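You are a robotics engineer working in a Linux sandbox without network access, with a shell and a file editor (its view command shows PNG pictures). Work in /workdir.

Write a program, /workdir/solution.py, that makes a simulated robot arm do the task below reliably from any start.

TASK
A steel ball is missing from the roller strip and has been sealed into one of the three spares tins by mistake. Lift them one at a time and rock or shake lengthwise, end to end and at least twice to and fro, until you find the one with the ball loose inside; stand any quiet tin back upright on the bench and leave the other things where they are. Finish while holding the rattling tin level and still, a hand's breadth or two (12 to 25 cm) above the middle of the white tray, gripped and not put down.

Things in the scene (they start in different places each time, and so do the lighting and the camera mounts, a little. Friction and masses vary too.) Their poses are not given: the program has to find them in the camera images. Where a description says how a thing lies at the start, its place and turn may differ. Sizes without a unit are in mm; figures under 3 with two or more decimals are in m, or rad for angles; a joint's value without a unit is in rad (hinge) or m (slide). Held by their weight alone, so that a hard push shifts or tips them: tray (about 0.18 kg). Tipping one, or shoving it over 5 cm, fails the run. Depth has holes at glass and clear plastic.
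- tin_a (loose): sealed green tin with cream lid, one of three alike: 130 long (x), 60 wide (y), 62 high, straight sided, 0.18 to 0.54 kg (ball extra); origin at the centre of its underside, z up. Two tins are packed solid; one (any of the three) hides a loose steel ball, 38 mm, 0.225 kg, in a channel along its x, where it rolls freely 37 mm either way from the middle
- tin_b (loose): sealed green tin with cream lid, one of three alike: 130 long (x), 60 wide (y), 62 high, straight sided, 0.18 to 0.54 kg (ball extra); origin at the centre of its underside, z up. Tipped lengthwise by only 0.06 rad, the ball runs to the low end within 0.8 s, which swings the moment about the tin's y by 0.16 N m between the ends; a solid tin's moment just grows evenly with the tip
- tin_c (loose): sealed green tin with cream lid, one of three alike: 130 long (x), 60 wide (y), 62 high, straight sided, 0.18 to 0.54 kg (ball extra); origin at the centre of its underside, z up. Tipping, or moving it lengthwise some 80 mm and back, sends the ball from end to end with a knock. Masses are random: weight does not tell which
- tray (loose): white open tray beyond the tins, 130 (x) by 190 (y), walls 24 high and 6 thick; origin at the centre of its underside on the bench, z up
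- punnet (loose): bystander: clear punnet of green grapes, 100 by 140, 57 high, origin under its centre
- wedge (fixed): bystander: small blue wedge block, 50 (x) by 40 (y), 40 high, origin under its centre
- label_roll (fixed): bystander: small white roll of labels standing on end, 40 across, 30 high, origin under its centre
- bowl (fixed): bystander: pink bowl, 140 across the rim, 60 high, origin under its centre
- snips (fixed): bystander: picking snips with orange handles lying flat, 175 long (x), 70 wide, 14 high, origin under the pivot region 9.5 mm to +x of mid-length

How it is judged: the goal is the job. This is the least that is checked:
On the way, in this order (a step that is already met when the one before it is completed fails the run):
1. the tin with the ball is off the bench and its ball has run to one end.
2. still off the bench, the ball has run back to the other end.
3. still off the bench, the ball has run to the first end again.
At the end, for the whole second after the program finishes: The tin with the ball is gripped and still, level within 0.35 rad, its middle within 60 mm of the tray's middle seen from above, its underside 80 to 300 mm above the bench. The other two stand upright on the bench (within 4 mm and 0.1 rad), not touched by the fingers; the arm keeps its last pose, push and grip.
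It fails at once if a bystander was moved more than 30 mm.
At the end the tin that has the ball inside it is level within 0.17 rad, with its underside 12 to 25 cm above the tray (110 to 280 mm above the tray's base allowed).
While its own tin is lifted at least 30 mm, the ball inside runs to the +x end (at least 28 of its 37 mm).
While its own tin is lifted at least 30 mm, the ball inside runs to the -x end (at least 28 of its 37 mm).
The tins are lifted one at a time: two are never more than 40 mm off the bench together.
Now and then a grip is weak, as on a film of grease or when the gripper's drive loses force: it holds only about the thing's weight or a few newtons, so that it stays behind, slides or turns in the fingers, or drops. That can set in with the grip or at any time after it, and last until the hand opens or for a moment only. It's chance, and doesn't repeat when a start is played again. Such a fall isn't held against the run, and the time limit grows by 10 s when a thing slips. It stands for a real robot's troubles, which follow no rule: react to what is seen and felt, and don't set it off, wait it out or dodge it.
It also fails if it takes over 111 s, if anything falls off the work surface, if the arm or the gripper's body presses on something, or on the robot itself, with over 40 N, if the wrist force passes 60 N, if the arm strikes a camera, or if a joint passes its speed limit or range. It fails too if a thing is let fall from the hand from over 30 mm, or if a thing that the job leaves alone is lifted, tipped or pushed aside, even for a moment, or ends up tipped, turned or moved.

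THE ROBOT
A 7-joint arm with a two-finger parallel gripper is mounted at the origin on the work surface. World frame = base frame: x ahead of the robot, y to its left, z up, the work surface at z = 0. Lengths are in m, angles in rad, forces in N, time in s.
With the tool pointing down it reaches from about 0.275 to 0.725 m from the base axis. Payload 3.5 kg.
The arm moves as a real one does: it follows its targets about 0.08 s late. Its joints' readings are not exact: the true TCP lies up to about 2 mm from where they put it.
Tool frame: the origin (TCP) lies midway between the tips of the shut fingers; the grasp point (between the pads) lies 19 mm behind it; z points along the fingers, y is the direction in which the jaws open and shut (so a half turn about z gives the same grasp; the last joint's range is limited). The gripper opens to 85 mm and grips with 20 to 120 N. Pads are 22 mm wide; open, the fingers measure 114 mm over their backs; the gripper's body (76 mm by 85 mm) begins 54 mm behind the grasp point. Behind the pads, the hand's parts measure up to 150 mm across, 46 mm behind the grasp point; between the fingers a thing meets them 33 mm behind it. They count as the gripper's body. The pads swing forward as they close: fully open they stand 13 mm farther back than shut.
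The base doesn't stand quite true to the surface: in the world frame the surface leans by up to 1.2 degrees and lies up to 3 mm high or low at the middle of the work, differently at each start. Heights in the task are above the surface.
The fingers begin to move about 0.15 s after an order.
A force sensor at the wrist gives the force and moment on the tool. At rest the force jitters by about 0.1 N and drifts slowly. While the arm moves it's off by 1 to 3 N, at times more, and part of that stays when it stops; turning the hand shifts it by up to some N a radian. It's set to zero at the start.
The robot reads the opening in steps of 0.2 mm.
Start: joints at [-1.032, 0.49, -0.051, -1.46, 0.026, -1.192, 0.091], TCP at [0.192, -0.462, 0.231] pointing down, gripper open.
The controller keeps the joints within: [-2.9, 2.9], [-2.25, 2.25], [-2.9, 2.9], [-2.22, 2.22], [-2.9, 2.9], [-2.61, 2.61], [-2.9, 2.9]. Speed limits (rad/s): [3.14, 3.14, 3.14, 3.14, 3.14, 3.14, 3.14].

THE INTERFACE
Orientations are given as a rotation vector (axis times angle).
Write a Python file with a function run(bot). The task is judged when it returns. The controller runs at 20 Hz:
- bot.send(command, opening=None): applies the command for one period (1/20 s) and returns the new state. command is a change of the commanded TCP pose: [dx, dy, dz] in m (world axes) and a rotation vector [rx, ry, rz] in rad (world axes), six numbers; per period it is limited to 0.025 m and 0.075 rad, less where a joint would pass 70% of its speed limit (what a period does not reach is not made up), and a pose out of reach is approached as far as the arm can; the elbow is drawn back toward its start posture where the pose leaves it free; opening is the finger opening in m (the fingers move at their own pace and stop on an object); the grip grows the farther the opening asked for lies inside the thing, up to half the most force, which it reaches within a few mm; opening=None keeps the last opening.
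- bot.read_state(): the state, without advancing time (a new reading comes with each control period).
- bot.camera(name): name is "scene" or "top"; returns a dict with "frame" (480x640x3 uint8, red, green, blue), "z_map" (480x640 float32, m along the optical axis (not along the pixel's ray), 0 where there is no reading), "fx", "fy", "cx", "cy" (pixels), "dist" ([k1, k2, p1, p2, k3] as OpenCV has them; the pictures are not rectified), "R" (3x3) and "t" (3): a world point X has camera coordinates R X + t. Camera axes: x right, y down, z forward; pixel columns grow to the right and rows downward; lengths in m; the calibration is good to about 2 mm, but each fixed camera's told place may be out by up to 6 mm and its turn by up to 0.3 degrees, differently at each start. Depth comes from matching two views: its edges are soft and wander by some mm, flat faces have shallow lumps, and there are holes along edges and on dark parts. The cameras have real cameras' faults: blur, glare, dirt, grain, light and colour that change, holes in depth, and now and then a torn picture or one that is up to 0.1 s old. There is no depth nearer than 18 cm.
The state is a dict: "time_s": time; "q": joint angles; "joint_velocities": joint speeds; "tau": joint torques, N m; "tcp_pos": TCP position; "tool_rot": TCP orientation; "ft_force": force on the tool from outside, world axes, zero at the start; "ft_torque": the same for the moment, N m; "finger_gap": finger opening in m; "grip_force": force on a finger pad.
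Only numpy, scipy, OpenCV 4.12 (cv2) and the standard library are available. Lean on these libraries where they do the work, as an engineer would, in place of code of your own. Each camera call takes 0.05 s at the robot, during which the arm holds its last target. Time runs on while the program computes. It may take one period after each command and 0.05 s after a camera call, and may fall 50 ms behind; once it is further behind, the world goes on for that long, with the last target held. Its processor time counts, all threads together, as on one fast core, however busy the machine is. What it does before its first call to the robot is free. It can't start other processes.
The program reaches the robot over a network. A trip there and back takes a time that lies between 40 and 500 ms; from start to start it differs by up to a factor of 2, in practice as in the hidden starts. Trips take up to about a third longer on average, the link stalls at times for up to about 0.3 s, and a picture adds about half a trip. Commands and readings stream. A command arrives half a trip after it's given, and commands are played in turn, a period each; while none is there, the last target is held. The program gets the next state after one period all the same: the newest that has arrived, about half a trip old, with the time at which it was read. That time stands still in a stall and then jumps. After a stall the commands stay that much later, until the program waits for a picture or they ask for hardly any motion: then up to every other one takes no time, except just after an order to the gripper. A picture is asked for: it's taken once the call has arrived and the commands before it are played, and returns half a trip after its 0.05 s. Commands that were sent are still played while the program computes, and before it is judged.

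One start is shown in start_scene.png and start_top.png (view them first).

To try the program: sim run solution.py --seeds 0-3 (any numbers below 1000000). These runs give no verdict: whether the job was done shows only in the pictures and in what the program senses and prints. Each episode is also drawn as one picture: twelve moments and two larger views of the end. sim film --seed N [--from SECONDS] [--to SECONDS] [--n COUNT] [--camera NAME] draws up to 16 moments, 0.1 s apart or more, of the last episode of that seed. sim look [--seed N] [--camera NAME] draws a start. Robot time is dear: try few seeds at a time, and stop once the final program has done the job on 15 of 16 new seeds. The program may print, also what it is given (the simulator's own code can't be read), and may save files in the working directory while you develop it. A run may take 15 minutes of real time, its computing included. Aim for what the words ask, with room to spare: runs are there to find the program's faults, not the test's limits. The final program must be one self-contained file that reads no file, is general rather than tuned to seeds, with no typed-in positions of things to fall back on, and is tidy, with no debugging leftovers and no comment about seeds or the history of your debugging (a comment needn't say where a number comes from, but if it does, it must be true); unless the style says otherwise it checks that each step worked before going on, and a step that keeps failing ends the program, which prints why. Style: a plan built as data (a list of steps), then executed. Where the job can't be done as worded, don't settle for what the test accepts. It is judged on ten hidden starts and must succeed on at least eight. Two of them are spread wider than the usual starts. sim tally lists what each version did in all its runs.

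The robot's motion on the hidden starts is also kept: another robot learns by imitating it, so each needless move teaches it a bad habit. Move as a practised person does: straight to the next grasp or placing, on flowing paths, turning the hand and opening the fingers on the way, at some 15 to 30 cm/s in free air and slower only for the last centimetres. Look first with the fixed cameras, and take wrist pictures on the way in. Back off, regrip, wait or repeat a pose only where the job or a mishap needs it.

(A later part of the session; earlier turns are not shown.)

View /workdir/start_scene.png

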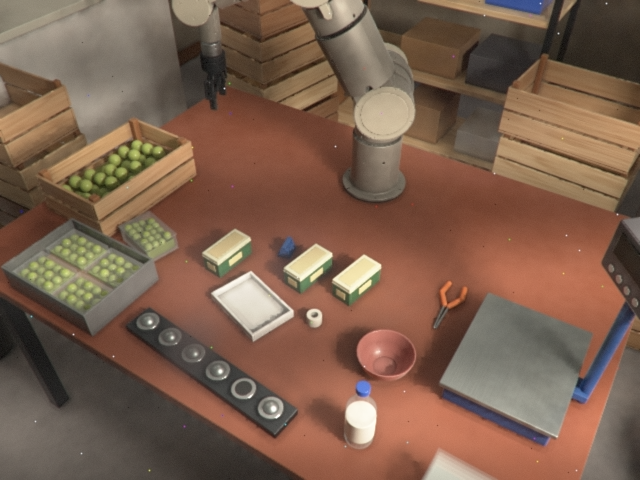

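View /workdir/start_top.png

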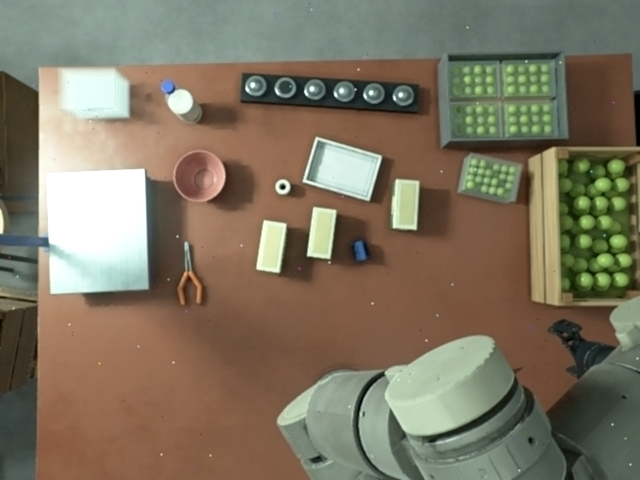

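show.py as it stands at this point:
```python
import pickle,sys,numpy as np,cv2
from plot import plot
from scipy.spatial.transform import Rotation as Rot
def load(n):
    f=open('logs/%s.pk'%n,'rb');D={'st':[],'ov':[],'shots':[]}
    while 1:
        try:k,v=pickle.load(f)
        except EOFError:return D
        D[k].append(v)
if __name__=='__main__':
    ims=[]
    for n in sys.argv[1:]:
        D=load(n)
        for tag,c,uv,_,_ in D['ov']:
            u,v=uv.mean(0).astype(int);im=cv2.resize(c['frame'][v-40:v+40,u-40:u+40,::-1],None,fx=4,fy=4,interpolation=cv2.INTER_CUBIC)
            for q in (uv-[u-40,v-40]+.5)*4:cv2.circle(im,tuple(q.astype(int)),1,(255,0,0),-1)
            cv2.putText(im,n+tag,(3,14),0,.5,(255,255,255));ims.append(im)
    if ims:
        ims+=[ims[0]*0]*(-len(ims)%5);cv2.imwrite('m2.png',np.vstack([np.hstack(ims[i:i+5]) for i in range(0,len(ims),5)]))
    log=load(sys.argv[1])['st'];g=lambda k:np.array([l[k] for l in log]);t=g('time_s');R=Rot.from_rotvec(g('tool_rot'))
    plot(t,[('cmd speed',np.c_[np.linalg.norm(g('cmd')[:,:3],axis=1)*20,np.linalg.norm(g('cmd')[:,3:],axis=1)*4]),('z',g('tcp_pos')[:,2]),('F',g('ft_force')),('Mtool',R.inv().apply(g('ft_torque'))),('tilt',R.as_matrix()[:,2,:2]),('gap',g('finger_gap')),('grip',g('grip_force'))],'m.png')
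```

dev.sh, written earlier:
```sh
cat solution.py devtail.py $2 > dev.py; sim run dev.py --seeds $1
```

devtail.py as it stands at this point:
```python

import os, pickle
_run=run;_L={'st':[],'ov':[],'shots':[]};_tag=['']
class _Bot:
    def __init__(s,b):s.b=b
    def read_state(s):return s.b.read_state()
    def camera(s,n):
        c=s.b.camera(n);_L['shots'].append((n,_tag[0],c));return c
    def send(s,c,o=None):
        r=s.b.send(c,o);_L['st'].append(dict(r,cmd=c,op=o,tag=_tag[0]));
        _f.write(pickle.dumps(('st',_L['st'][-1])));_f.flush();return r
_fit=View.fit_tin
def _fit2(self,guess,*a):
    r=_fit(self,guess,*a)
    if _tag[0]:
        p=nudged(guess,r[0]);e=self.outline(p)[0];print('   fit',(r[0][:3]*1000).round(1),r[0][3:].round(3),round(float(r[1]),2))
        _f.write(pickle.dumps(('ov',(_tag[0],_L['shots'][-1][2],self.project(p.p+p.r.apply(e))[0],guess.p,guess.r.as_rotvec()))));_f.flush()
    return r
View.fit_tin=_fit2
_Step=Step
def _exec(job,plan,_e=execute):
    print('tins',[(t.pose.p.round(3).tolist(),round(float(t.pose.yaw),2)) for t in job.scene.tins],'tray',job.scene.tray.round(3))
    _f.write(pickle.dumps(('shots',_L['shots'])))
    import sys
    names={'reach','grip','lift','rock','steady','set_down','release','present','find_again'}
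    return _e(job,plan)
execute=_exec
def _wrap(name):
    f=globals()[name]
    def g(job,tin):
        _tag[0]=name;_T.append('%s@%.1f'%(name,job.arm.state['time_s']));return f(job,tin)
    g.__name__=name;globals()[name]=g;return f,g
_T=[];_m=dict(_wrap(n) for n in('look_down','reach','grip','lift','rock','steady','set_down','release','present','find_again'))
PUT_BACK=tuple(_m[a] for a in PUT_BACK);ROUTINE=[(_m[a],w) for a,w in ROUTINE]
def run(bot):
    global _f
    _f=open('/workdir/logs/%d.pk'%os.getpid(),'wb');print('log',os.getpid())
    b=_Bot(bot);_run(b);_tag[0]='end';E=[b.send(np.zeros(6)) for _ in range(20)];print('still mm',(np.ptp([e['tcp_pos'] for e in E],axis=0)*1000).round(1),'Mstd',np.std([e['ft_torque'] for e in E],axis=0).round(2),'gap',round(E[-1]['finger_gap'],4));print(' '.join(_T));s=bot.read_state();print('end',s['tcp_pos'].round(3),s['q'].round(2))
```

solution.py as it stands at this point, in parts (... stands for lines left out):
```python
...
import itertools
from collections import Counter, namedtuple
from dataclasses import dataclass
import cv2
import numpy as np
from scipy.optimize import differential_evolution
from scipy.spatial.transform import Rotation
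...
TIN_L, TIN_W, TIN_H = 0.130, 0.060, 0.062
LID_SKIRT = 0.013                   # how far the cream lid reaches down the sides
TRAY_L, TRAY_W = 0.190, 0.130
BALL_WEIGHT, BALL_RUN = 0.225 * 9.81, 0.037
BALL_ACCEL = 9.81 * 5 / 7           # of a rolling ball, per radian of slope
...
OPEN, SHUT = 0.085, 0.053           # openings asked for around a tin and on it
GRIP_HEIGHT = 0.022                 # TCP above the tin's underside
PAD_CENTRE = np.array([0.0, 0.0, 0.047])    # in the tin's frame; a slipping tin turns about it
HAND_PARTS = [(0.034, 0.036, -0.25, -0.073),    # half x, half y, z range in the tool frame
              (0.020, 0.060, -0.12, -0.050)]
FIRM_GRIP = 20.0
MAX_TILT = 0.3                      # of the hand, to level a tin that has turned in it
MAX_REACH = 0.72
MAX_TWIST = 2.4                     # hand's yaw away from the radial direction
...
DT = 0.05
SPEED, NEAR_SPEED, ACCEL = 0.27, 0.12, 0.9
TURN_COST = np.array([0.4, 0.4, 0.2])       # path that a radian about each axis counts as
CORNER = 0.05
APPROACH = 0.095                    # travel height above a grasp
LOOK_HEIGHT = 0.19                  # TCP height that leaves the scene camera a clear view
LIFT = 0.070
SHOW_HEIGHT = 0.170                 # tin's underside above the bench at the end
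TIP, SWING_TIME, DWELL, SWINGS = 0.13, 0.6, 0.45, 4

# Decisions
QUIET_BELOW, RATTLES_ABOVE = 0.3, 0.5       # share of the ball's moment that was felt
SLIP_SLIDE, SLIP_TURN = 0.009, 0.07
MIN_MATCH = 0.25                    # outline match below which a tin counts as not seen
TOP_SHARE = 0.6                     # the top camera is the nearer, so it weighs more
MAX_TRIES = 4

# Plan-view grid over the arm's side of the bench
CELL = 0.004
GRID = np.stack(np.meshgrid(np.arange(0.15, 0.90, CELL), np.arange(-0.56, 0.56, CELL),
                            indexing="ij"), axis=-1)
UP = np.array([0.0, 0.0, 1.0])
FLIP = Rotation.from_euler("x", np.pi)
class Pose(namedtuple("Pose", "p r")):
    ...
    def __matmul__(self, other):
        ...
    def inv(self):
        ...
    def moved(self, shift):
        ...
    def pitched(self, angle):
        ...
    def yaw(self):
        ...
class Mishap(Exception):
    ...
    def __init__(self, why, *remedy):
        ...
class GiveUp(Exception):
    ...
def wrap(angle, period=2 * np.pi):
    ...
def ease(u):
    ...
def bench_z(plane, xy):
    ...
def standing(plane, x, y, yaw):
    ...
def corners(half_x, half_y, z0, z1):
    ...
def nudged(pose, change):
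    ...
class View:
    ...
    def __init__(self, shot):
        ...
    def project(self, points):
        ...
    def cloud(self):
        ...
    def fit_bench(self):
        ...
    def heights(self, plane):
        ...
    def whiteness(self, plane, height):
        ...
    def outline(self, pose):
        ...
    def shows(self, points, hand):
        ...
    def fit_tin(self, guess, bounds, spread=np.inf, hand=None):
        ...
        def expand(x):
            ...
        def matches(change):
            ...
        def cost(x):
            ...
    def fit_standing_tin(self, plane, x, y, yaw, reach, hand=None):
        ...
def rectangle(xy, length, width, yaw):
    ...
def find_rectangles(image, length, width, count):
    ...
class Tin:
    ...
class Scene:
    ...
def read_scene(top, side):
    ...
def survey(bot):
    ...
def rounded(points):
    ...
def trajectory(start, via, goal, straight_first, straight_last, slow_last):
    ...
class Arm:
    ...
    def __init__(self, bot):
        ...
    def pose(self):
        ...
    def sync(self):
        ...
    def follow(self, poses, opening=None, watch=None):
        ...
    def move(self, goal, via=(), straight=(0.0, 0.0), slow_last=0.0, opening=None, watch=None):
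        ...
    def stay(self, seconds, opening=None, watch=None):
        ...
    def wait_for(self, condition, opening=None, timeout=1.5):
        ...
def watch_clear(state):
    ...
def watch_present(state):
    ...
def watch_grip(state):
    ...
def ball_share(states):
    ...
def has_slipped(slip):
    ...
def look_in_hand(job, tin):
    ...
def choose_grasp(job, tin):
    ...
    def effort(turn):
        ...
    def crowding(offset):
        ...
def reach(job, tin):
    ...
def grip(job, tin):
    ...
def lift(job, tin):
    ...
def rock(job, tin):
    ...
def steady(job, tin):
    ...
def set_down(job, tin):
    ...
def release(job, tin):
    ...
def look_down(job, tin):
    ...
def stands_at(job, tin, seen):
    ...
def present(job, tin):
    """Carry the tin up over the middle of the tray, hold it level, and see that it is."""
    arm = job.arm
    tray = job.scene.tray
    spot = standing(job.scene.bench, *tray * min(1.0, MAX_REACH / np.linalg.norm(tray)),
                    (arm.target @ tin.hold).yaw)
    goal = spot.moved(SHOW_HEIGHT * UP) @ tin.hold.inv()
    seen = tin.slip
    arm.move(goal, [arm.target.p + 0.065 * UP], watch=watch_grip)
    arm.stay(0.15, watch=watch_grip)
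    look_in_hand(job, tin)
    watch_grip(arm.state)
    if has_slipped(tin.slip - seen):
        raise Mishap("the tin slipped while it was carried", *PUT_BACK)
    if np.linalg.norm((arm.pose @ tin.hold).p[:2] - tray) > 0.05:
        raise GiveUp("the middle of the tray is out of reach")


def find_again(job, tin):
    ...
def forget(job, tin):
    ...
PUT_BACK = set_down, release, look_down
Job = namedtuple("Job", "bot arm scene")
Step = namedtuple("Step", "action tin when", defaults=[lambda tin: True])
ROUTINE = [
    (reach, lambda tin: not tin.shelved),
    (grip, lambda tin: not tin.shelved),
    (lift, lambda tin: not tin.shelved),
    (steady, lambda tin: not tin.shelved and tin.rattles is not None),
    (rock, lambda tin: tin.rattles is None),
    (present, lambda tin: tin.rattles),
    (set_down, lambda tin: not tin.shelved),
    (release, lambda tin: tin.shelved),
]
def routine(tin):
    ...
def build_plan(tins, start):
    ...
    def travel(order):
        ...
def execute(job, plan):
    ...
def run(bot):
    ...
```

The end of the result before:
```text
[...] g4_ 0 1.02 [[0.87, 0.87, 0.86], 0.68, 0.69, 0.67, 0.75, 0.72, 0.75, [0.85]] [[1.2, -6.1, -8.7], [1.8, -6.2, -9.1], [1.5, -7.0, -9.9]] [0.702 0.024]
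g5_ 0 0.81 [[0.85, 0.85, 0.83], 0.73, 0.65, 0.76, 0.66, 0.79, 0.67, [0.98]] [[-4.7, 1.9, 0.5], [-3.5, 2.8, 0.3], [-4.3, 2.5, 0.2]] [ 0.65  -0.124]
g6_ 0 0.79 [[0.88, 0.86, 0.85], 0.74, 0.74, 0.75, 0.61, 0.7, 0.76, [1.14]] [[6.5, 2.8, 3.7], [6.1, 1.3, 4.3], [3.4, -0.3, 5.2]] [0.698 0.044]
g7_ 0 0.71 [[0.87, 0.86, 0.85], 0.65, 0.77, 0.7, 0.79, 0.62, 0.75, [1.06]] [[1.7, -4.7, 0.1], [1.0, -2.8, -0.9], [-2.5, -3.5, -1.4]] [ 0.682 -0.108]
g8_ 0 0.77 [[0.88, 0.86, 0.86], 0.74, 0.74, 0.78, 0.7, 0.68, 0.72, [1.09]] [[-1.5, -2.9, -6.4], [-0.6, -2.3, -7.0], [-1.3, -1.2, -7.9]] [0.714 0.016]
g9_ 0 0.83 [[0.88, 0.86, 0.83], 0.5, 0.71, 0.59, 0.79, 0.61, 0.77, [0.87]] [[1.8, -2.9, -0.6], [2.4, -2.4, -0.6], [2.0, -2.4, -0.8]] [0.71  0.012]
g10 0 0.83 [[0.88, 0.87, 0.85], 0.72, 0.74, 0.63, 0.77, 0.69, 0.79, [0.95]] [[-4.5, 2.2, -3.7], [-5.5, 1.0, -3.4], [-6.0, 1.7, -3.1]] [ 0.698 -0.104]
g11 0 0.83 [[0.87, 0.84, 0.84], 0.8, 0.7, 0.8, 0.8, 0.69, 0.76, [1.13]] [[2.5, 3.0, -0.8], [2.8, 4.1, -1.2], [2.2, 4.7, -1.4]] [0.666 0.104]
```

```bash
cd /workdir; python3 - <<'E'
exec(open('ed.py').read())
rep("    seen = tin.slip\n","")
rep("tin.slip - seen","tin.slip")
rep("0.009, 0.07","0.009, 0.08")
rep("MIN_MATCH = 0.25 ","MIN_MATCH = 0.3  ")
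save()
E
sh dev.sh 3-10 | grep -v drawn
```

```text
seed 3: stopped at 0.44 s: the program stopped with an error, or used up its computing time (0.44 s)
  peaks (forces smoothed over 0.04 s; joint_speed as a share of its limit): {'wrist_N': 0.06, 'joint_speed': 0.0}
  printed:
    Traceback (most recent call last):
      File "/workdir/dev.py", line 791, in run
        b=_Bot(bot);_run(b);_tag[0]='end';E=[b.send(np.zeros(6)) for _ in range(20)];print('still mm',(np.ptp([e['tcp_pos'] for e in E],axis=0)*1000).round(1),'Mstd',np.std([e['ft_torque'] for e in E],axis=0).round(2),'gap',round(E[-1]['finger_gap'],4));print(' '.join(_T));s=bot.read_state();print('end',s['tcp_pos'].round(3),s['q'].round(2))
                    ~~~~^^^
      File "/workdir/dev.py", line 749, in run
        scene = survey(bot)
      File "/workdir/dev.py", line 332, in survey
        return read_scene(*map(View, shots))
      File "/workdir/dev.py", line 310, in read_scene
        above, top_match = top.fit_standing_tin(top_bench, x, y, yaw, 0.010)
                           ~~~~~~~~~~~~~~~~~~~~^^^^^^^^^^^^^^^^^^^^^^^^^^^^^
      File "/workdir/dev.py", line 249, in fit_standing_tin
        change, match = self.fit_tin(guess, bounds, hand=hand)
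                        ~~~~~~~~~~~~^^^^^^^^^^^^^^^^^^^^^^^^^^
    TypeError: _fit2() got an unexpected keyword argument 'hand'
    log 12360
seed 4: stopped at 0.45 s: the program stopped with an error, or used up its computing time (0.45 s)
  peaks (forces smoothed over 0.04 s; joint_speed as a share of its limit): {'wrist_N': 0.17, 'joint_speed': 0.0}
  printed:
    Traceback (most recent call last):
      File "/workdir/dev.py", line 791, in run
        b=_Bot(bot);_run(b);_tag[0]='end';E=[b.send(np.zeros(6)) for _ in range(20)];print('still mm',(np.ptp([e['tcp_pos'] for e in E],axis=0)*1000).round(1),'Mstd',np.std([e['ft_torque'] for e in E],axis=0).round(2),'gap',round(E[-1]['finger_gap'],4));print(' '.join(_T));s=bot.read_state();print('end',s['tcp_pos'].round(3),s['q'].round(2))
                    ~~~~^^^
      File "/workdir/dev.py", line 749, in run
        scene = survey(bot)
      File "/workdir/dev.py", line 332, in survey
        return read_scene(*map(View, shots))
      File "/workdir/dev.py", line 310, in read_scene
        above, top_match = top.fit_standing_tin(top_bench, x, y, yaw, 0.010)
                           ~~~~~~~~~~~~~~~~~~~~^^^^^^^^^^^^^^^^^^^^^^^^^^^^^
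      File "/workdir/dev.py", line 249, in fit_standing_tin
        change, match = self.fit_tin(guess, bounds, hand=hand)
                        ~~~~~~~~~~~~^^^^^^^^^^^^^^^^^^^^^^^^^^
    TypeError: _fit2() got an unexpected keyword argument 'hand'
    log 12357
seed 5: stopped at 0.72 s: the program stopped with an error, or used up its computing time (0.72 s)
  peaks (forces smoothed over 0.04 s; joint_speed as a share of its limit): {'wrist_N': 0.17, 'joint_speed': 0.0}
  printed:
    Traceback (most recent call last):
      File "/workdir/dev.py", line 791, in run
        b=_Bot(bot);_run(b);_tag[0]='end';E=[b.send(np.zeros(6)) for _ in range(20)];print('still mm',(np.ptp([e['tcp_pos'] for e in E],axis=0)*1000).round(1),'Mstd',np.std([e['ft_torque'] for e in E],axis=0).round(2),'gap',round(E[-1]['finger_gap'],4));print(' '.join(_T));s=bot.read_state();print('end',s['tcp_pos'].round(3),s['q'].round(2))
                    ~~~~^^^
      File "/workdir/dev.py", line 749, in run
        scene = survey(bot)
      File "/workdir/dev.py", line 332, in survey
        return read_scene(*map(View, shots))
      File "/workdir/dev.py", line 310, in read_scene
        above, top_match = top.fit_standing_tin(top_bench, x, y, yaw, 0.010)
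                           ~~~~~~~~~~~~~~~~~~~~^^^^^^^^^^^^^^^^^^^^^^^^^^^^^
      File "/workdir/dev.py", line 249, in fit_standing_tin
        change, match = self.fit_tin(guess, bounds, hand=hand)
                        ~~~~~~~~~~~~^^^^^^^^^^^^^^^^^^^^^^^^^^
    TypeError: _fit2() got an unexpected keyword argument 'hand'
    log 12356
seed 6: stopped at 0.72 s: the program stopped with an error, or used up its computing time (0.72 s)
  peaks (forces smoothed over 0.04 s; joint_speed as a share of its limit): {'wrist_N': 0.06, 'joint_speed': 0.0}
  printed:
    Traceback (most recent call last):
      File "/workdir/dev.py", line 791, in run
        b=_Bot(bot);_run(b);_tag[0]='end';E=[b.send(np.zeros(6)) for _ in range(20)];print('still mm',(np.ptp([e['tcp_pos'] for e in E],axis=0)*1000).round(1),'Mstd',np.std([e['ft_torque'] for e in E],axis=0).round(2),'gap',round(E[-1]['finger_gap'],4));print(' '.join(_T));s=bot.read_state();print('end',s['tcp_pos'].round(3),s['q'].round(2))
                    ~~~~^^^
      File "/workdir/dev.py", line 749, in run
        scene = survey(bot)
      File "/workdir/dev.py", line 332, in survey
        return read_scene(*map(View, shots))
      File "/workdir/dev.py", line 310, in read_scene
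        above, top_match = top.fit_standing_tin(top_bench, x, y, yaw, 0.010)
                           ~~~~~~~~~~~~~~~~~~~~^^^^^^^^^^^^^^^^^^^^^^^^^^^^^
      File "/workdir/dev.py", line 249, in fit_standing_tin
        change, match = self.fit_tin(guess, bounds, hand=hand)
                        ~~~~~~~~~~~~^^^^^^^^^^^^^^^^^^^^^^^^^^
    TypeError: _fit2() got an unexpected keyword argument 'hand'
    log 12358
seed 7: stopped at 0.74 s: the program stopped with an error, or used up its computing time (0.74 s)
  peaks (forces smoothed over 0.04 s; joint_speed as a share of its limit): {'wrist_N': 0.07, 'joint_speed': 0.0}
  printed:
    Traceback (most recent call last):
      File "/workdir/dev.py", line 791, in run
        b=_Bot(bot);_run(b);_tag[0]='end';E=[b.send(np.zeros(6)) for _ in range(20)];print('still mm',(np.ptp([e['tcp_pos'] for e in E],axis=0)*1000).round(1),'Mstd',np.std([e['ft_torque'] for e in E],axis=0).round(2),'gap',round(E[-1]['finger_gap'],4));print(' '.join(_T));s=bot.read_state();print('end',s['tcp_pos'].round(3),s['q'].round(2))
                    ~~~~^^^
      File "/workdir/dev.py", line 749, in run
        scene = survey(bot)
      File "/workdir/dev.py", line 332, in survey
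        return read_scene(*map(View, shots))
      File "/workdir/dev.py", line 310, in read_scene
        above, top_match = top.fit_standing_tin(top_bench, x, y, yaw, 0.010)
                           ~~~~~~~~~~~~~~~~~~~~^^^^^^^^^^^^^^^^^^^^^^^^^^^^^
      File "/workdir/dev.py", line 249, in fit_standing_tin
        change, match = self.fit_tin(guess, bounds, hand=hand)
                        ~~~~~~~~~~~~^^^^^^^^^^^^^^^^^^^^^^^^^^
    TypeError: _fit2() got an unexpected keyword argument 'hand'
    log 12368
seed 8: stopped at 0.59 s: the program stopped with an error, or used up its computing time (0.59 s)
  peaks (forces smoothed over 0.04 s; joint_speed as a share of its limit): {'wrist_N': 0.24, 'joint_speed': 0.0}
  printed:
    Traceback (most recent call last):
      File "/workdir/dev.py", line 791, in run
        b=_Bot(bot);_run(b);_tag[0]='end';E=[b.send(np.zeros(6)) for _ in range(20)];print('still mm',(np.ptp([e['tcp_pos'] for e in E],axis=0)*1000).round(1),'Mstd',np.std([e['ft_torque'] for e in E],axis=0).round(2),'gap',round(E[-1]['finger_gap'],4));print(' '.join(_T));s=bot.read_state();print('end',s['tcp_pos'].round(3),s['q'].round(2))
                    ~~~~^^^
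      File "/workdir/dev.py", line 749, in run
        scene = survey(bot)
      File "/workdir/dev.py", line 332, in survey
        return read_scene(*map(View, shots))
      File "/workdir/dev.py", line 310, in read_scene
        above, top_match = top.fit_standing_tin(top_bench, x, y, yaw, 0.010)
                           ~~~~~~~~~~~~~~~~~~~~^^^^^^^^^^^^^^^^^^^^^^^^^^^^^
      File "/workdir/dev.py", line 249, in fit_standing_tin
        change, match = self.fit_tin(guess, bounds, hand=hand)
                        ~~~~~~~~~~~~^^^^^^^^^^^^^^^^^^^^^^^^^^
    TypeError: _fit2() got an unexpected keyword argument 'hand'
    log 12371
seed 9: stopped at 0.57 s: the program stopped with an error, or used up its computing time (0.57 s)
  peaks (forces smoothed over 0.04 s; joint_speed as a share of its limit): {'wrist_N': 0.24, 'joint_speed': 0.0}
  printed:
    Traceback (most recent call last):
      File "/workdir/dev.py", line 791, in run
        b=_Bot(bot);_run(b);_tag[0]='end';E=[b.send(np.zeros(6)) for _ in range(20)];print('still mm',(np.ptp([e['tcp_pos'] for e in E],axis=0)*1000).round(1),'Mstd',np.std([e['ft_torque'] for e in E],axis=0).round(2),'gap',round(E[-1]['finger_gap'],4));print(' '.join(_T));s=bot.read_state();print('end',s['tcp_pos'].round(3),s['q'].round(2))
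                    ~~~~^^^
      File "/workdir/dev.py", line 749, in run
        scene = survey(bot)
      File "/workdir/dev.py", line 332, in survey
        return read_scene(*map(View, shots))
      File "/workdir/dev.py", line 310, in read_scene
        above, top_match = top.fit_standing_tin(top_bench, x, y, yaw, 0.010)
                           ~~~~~~~~~~~~~~~~~~~~^^^^^^^^^^^^^^^^^^^^^^^^^^^^^
      File "/workdir/dev.py", line 249, in fit_standing_tin
        change, match = self.fit_tin(guess, bounds, hand=hand)
                        ~~~~~~~~~~~~^^^^^^^^^^^^^^^^^^^^^^^^^^
    TypeError: _fit2() got an unexpected keyword argument 'hand'
    log 12374
seed 10: stopped at 0.64 s: the program stopped with an error, or used up its computing time (0.64 s)
  peaks (forces smoothed over 0.04 s; joint_speed as a share of its limit): {'wrist_N': 0.16, 'joint_speed': 0.0}
  printed:
    Traceback (most recent call last):
      File "/workdir/dev.py", line 791, in run
        b=_Bot(bot);_run(b);_tag[0]='end';E=[b.send(np.zeros(6)) for _ in range(20)];print('still mm',(np.ptp([e['tcp_pos'] for e in E],axis=0)*1000).round(1),'Mstd',np.std([e['ft_torque'] for e in E],axis=0).round(2),'gap',round(E[-1]['finger_gap'],4));print(' '.join(_T));s=bot.read_state();print('end',s['tcp_pos'].round(3),s['q'].round(2))
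                    ~~~~^^^
      File "/workdir/dev.py", line 749, in run
        scene = survey(bot)
      File "/workdir/dev.py", line 332, in survey
        return read_scene(*map(View, shots))
      File "/workdir/dev.py", line 310, in read_scene
        above, top_match = top.fit_standing_tin(top_bench, x, y, yaw, 0.010)
                           ~~~~~~~~~~~~~~~~~~~~^^^^^^^^^^^^^^^^^^^^^^^^^^^^^
      File "/workdir/dev.py", line 249, in fit_standing_tin
        change, match = self.fit_tin(guess, bounds, hand=hand)
                        ~~~~~~~~~~~~^^^^^^^^^^^^^^^^^^^^^^^^^^
    TypeError: _fit2() got an unexpected keyword argument 'hand'
    log 12377
8 run
```

```bash
cd /workdir; sed -i 's/def _fit2(self,guess,\*a):/def _fit2(self,guess,*a,**k):/; s/r=_fit(self,guess,\*a)/r=_fit(self,guess,*a,**k)/' devtail.py; sh dev.sh 3-6 | grep -v drawn
```

```text
seed 3: ran (38.07 s, 0.45 s of it while the program computed)
  peaks (forces smoothed over 0.04 s; joint_speed as a share of its limit): {'wrist_N': 11.17, 'joint_speed': 0.38}
  printed:
    log 12402
    tins [([0.5, 0.286, 0.0], 0.38), ([0.522, 0.103, 0.0], -0.03), ([0.643, -0.205, 0.002], 0.46)] tray [ 0.702 -0.024]
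    lift: the grip has gone weak
    steady: the tin has left the fingers
       fit [ 4.4  4.1 -6.5] [0.001 0.011 0.041] 0.74
       fit [0. 0. 0.] [0. 0. 0.] 0.74
       fit [0. 0. 0.] [0. 0. 0.] 0.74
       fit [1.6 0.6 0. ] [ 0.     0.    -0.011] 0.74
       fit [ 1.2 -2.   2.2] [0.    0.028 0.   ] 0.69
    ball share 0.05
       fit [ 2.1 -3.4 -0.6] [0.    0.016 0.   ] 0.69
    ball share 0.08
       fit [ 3.7 -1.7  0.2] [ 0.    -0.034  0.   ] 0.78
    ball share 0.72
       fit [ 2.  -2.7  4.2] [0.    0.034 0.   ] 0.45
    Done: the rattling tin is held above the tray.
    still mm [0.5 1.1 0.5] Mstd [0.01 0.02 0.  ] gap 0.0593
    reach@0.0 grip@3.8 lift@4.2 steady@4.7 find_again@4.8 reach@5.9 grip@7.1 lift@7.6 rock@8.3 set_down@13.2 release@14.7 reach@15.1 grip@17.5 lift@18.0 rock@18.7 set_down@23.6 release@25.0 reach@25.3 grip@27.2 lift@27.7 rock@28.4 present@33.3
    end [ 0.701 -0.023  0.196] [-0.05  0.95  0.29 -0.67 -0.23 -1.52 -0.25]
seed 4: ran (23.32 s, 0.25 s of it while the program computed)
  peaks (forces smoothed over 0.04 s; joint_speed as a share of its limit): {'wrist_N': 10.0, 'joint_speed': 0.63}
  printed:
    log 12404
    tins [([0.469, 0.029, 0.001], 3.01), ([0.391, 0.174, 0.002], 0.07), ([0.555, -0.206, 0.001], 2.9)] tray [ 0.638 -0.04 ]
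       fit [-1.3 -1.7  2. ] [0.    0.018 0.   ] 0.55
    ball share 0.02
       fit [-1.2 -0.7  1.4] [0.   0.01 0.  ] 0.62
    ball share 1.16
       fit [ 4.2  0.  -1.4] [0.    0.055 0.   ] 0.39
    Done: the rattling tin is held above the tray.
    still mm [0.4 0.9 0.6] Mstd [0.02 0.04 0.  ] gap 0.0593
    reach@0.0 grip@3.2 lift@3.8 rock@4.5 set_down@9.3 release@10.7 reach@11.0 grip@13.1 lift@13.6 rock@14.3 present@19.2
    end [ 0.638 -0.04   0.192] [-0.03  0.82  0.13 -0.96 -0.1  -1.38  0.21]
seed 5: ran (36.69 s, 0.23 s of it while the program computed)
  peaks (forces smoothed over 0.04 s; joint_speed as a share of its limit): {'wrist_N': 12.55, 'joint_speed': 0.35}
  printed:
    log 12407
    tins [([0.541, 0.107, 0.002], 2.99), ([0.352, 0.338, 0.006], 3.03), ([0.511, -0.173, -0.002], -0.04)] tray [ 0.682 -0.108]
       fit [ 0.7 -3.  -1.1] [0.    0.003 0.   ] 0.73
    ball share 0.07
       fit [-0.4  1.6  0.3] [0. 0. 0.] 0.71
    ball share 0.06
       fit [-0.6  0.9 -0.8] [ 0.    -0.004  0.   ] 0.75
    ball share 0.75
       fit [-3.   1.8  0. ] [ 0.    -0.007  0.   ] 0.53
    Done: the rattling tin is held above the tray.
    still mm [0.5 0.4 0.1] Mstd [0.01 0.01 0.  ] gap 0.0593
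    reach@0.0 grip@3.5 lift@4.1 rock@4.8 set_down@9.8 release@11.4 reach@11.8 grip@14.0 lift@14.6 rock@15.3 set_down@20.4 release@21.9 reach@22.4 grip@24.6 lift@25.2 rock@25.9 present@30.9
    end [ 0.682 -0.107  0.191] [-0.17  0.95  0.26 -0.68 -0.19 -1.53  0.11]
seed 6: ran (14.69 s, 0.23 s of it while the program computed)
  peaks (forces smoothed over 0.04 s; joint_speed as a share of its limit): {'wrist_N': 11.86, 'joint_speed': 0.37}
  printed:
    log 12409
    tins [([0.562, -0.097, 0.0], 2.51), ([0.552, 0.303, 0.001], 0.72), ([0.416, -0.279, 0.002], 2.52)] tray [0.698 0.044]
       fit [ 0.  -0.7 -0.3] [ 0.    -0.011  0.   ] 0.65
    ball share 0.86
       fit [ 1.3  3.8 -3.8] [0.   0.01 0.  ] 0.48
    Done: the rattling tin is held above the tray.
    still mm [0.4 0.3 0.3] Mstd [0.01 0.01 0.  ] gap 0.059
    reach@0.0 grip@2.8 lift@3.6 rock@4.3 present@9.3
    end [0.698 0.043 0.201] [ 0.05  0.98  0.34 -0.58 -0.28 -1.62  0.85]
4 run
```

```bash
cd /workdir; python3 show.py 12402 12404 12409; sh dev.sh 7-14 | grep -v -E "drawn|tins \["
```

View /workdir/m.png

View /workdir/m2.png

```text
seed 7: ran (14.04 s, 0.25 s of it while the program computed)
  peaks (forces smoothed over 0.04 s; joint_speed as a share of its limit): {'wrist_N': 15.59, 'joint_speed': 0.35}
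  printed:
    log 15578
       fit [0.9 1.8 0.7] [ 0.   -0.02  0.  ] 0.64
    ball share 0.89
       fit [-2.3  4.3 -1.4] [0.    0.018 0.   ] 0.59
    Done: the rattling tin is held above the tray.
    still mm [1.4 1.  2.2] Mstd [0.01 0.03 0.  ] gap 0.0593
    reach@0.0 grip@3.0 lift@3.6 rock@4.3 present@9.4
    end [ 0.651 -0.127  0.194] [-0.18  0.86  0.15 -0.87 -0.11 -1.41  1.51]
seed 8: ran (24.22 s, 0.23 s of it while the program computed)
  peaks (forces smoothed over 0.04 s; joint_speed as a share of its limit): {'wrist_N': 13.11, 'joint_speed': 0.56}
  printed:
    log 15582
       fit [ 2.6 -7.2  1.1] [0.    0.004 0.   ] 0.62
    ball share 0.05
       fit [ 0.1  2.6 -0.6] [ 0.    -0.012  0.   ] 0.58
    ball share 0.64
       fit [-0.1  0.4  0.1] [0.    0.012 0.   ] 0.57
    Done: the rattling tin is held above the tray.
    still mm [0.5 0.6 0.3] Mstd [0.01 0.01 0.  ] gap 0.0593
    reach@0.0 grip@3.2 lift@4.0 rock@4.7 set_down@9.7 release@11.3 reach@11.8 grip@13.8 lift@14.3 rock@15.0 present@20.0
    end [0.714 0.016 0.191] [ 0.    1.03  0.41 -0.49 -0.35 -1.66  0.54]
seed 9: ran (13.73 s, 0.34 s of it while the program computed)
  peaks (forces smoothed over 0.04 s; joint_speed as a share of its limit): {'wrist_N': 9.17, 'joint_speed': 0.4}
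  printed:
    log 15584
       fit [-0.  -4.  -0.3] [ 0.    -0.011  0.   ] 0.72
    ball share 0.73
       fit [-2.2 -2.6 -1.9] [ 0.    -0.012  0.   ] 0.47
    Done: the rattling tin is held above the tray.
    still mm [0.5 0.5 0.3] Mstd [0.01 0.01 0.  ] gap 0.059
    reach@0.0 grip@2.7 lift@3.2 rock@3.9 present@8.9
    end [ 0.7   -0.108  0.196] [-0.16  1.01  0.36 -0.53 -0.33 -1.64  1.61]
seed 10: ran (35.05 s, 0.24 s of it while the program computed)
  peaks (forces smoothed over 0.04 s; joint_speed as a share of its limit): {'wrist_N': 13.76, 'joint_speed': 0.39}
  printed:
    log 15586
       fit [ 0.7 -0.8 -0.9] [0.    0.001 0.   ] 0.65
    ball share 0.06
       fit [ 1.6  1.9 -0.2] [ 0.    -0.028  0.   ] 0.75
    ball share 0.08
       fit [ 0.6 -1.8 -1.5] [ 0.    -0.014  0.   ] 0.64
    ball share 0.68
       fit [ 3.   0.3 -1.3] [0.    0.012 0.   ] 0.42
    Done: the rattling tin is held above the tray.
    still mm [0.3 1.  0.3] Mstd [0.01 0.01 0.  ] gap 0.0593
    reach@0.0 grip@2.7 lift@3.4 rock@4.0 set_down@9.1 release@10.5 reach@11.0 grip@13.8 lift@14.4 rock@15.1 set_down@20.1 release@21.6 reach@22.1 grip@24.2 lift@24.8 rock@25.5 present@30.5
    end [0.666 0.104 0.192] [ 0.15  0.9   0.22 -0.77 -0.16 -1.49  0.66]
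seed 11: ran (23.38 s, 0.21 s of it while the program computed)
  peaks (forces smoothed over 0.04 s; joint_speed as a share of its limit): {'wrist_N': 12.34, 'joint_speed': 0.49}
  printed:
    log 15915
       fit [-0.1  0.9  2.7] [ 0.    -0.001  0.   ] 0.65
    ball share 0.08
       fit [-1.4  3.5 -0. ] [ 0.    -0.002  0.   ] 0.67
    ball share 0.75
       fit [-0.9  2.9  0. ] [0.    0.011 0.   ] 0.68
    Done: the rattling tin is held above the tray.
    still mm [0.5 0.2 0.2] Mstd [0.01 0.01 0.  ] gap 0.0593
    reach@0.0 grip@2.7 lift@3.2 rock@3.9 set_down@8.9 release@10.3 reach@10.7 grip@13.0 lift@13.5 rock@14.2 present@19.2
    end [0.711 0.012 0.193] [ 0.    1.    0.35 -0.56 -0.31 -1.6   1.06]
seed 12: ran (24.19 s, 0.28 s of it while the program computed)
  peaks (forces smoothed over 0.04 s; joint_speed as a share of its limit): {'wrist_N': 11.58, 'joint_speed': 0.47}
  printed:
    log 15918
       fit [-0.9 -0.1  0. ] [0.    0.006 0.   ] 0.73
    ball share 0.03
       fit [-0.6  2.  -0.6] [ 0.    -0.005  0.   ] 0.72
    ball share 1.56
       fit [-1.1  3.2  0.6] [0.    0.042 0.   ] 0.63
    Done: the rattling tin is held above the tray.
    still mm [0.4 0.2 0.5] Mstd [0.01 0.01 0.  ] gap 0.0593
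    reach@0.0 grip@3.8 lift@4.3 rock@5.0 set_down@9.9 release@11.2 reach@11.6 grip@13.5 lift@14.1 rock@14.8 present@19.8
    end [0.682 0.156 0.194] [ 0.23  0.96  0.25 -0.66 -0.22 -1.53  0.28]
seed 13: ran (14.1 s, 0.26 s of it while the program computed)
  peaks (forces smoothed over 0.04 s; joint_speed as a share of its limit): {'wrist_N': 10.18, 'joint_speed': 0.4}
  printed:
    log 16180
       fit [ 1.5 -3.8 -0.6] [ 0.    -0.041  0.   ] 0.75
    ball share 0.88
       fit [ 0.9 -3.8  3.1] [0.    0.022 0.   ] 0.66
    Done: the rattling tin is held above the tray.
    still mm [1.2 1.7 1.1] Mstd [0.01 0.01 0.  ] gap 0.0588
    reach@0.0 grip@3.0 lift@3.6 rock@4.3 present@9.2
    end [ 0.67  -0.011  0.204] [-0.01  0.89  0.22 -0.77 -0.17 -1.51  2.68]
seed 14: ran (33.83 s, 0.35 s of it while the program computed)
  peaks (forces smoothed over 0.04 s; joint_speed as a share of its limit): {'wrist_N': 14.37, 'joint_speed': 0.4}
  printed:
    log 16550
       fit [ 0.3 -0.9 -0.8] [ 0.    -0.004  0.   ] 0.69
    ball share 0.13
       fit [-0.3  4.1 -1. ] [ 0.    -0.005  0.   ] 0.74
    ball share 0.11
       fit [-1.4 -3.1 -3.4] [ 0.    -0.021  0.   ] 0.76
    ball share 1.01
       fit [-0.9 -3.9 -5.6] [ 0.    -0.032  0.   ] 0.61
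    Done: the rattling tin is held above the tray.
    still mm [0.5 1.6 0.9] Mstd [0.16 0.09 0.  ] gap 0.0593
    reach@0.0 grip@2.8 lift@3.3 rock@4.0 set_down@8.9 release@10.2 reach@10.7 grip@13.4 lift@13.9 rock@14.6 set_down@19.5 release@20.9 reach@21.2 grip@23.4 lift@23.9 rock@24.6 present@29.4
    end [ 0.578 -0.087  0.192] [-0.08  0.68  0.05 -1.25 -0.04 -1.21  1.02]
8 run
```

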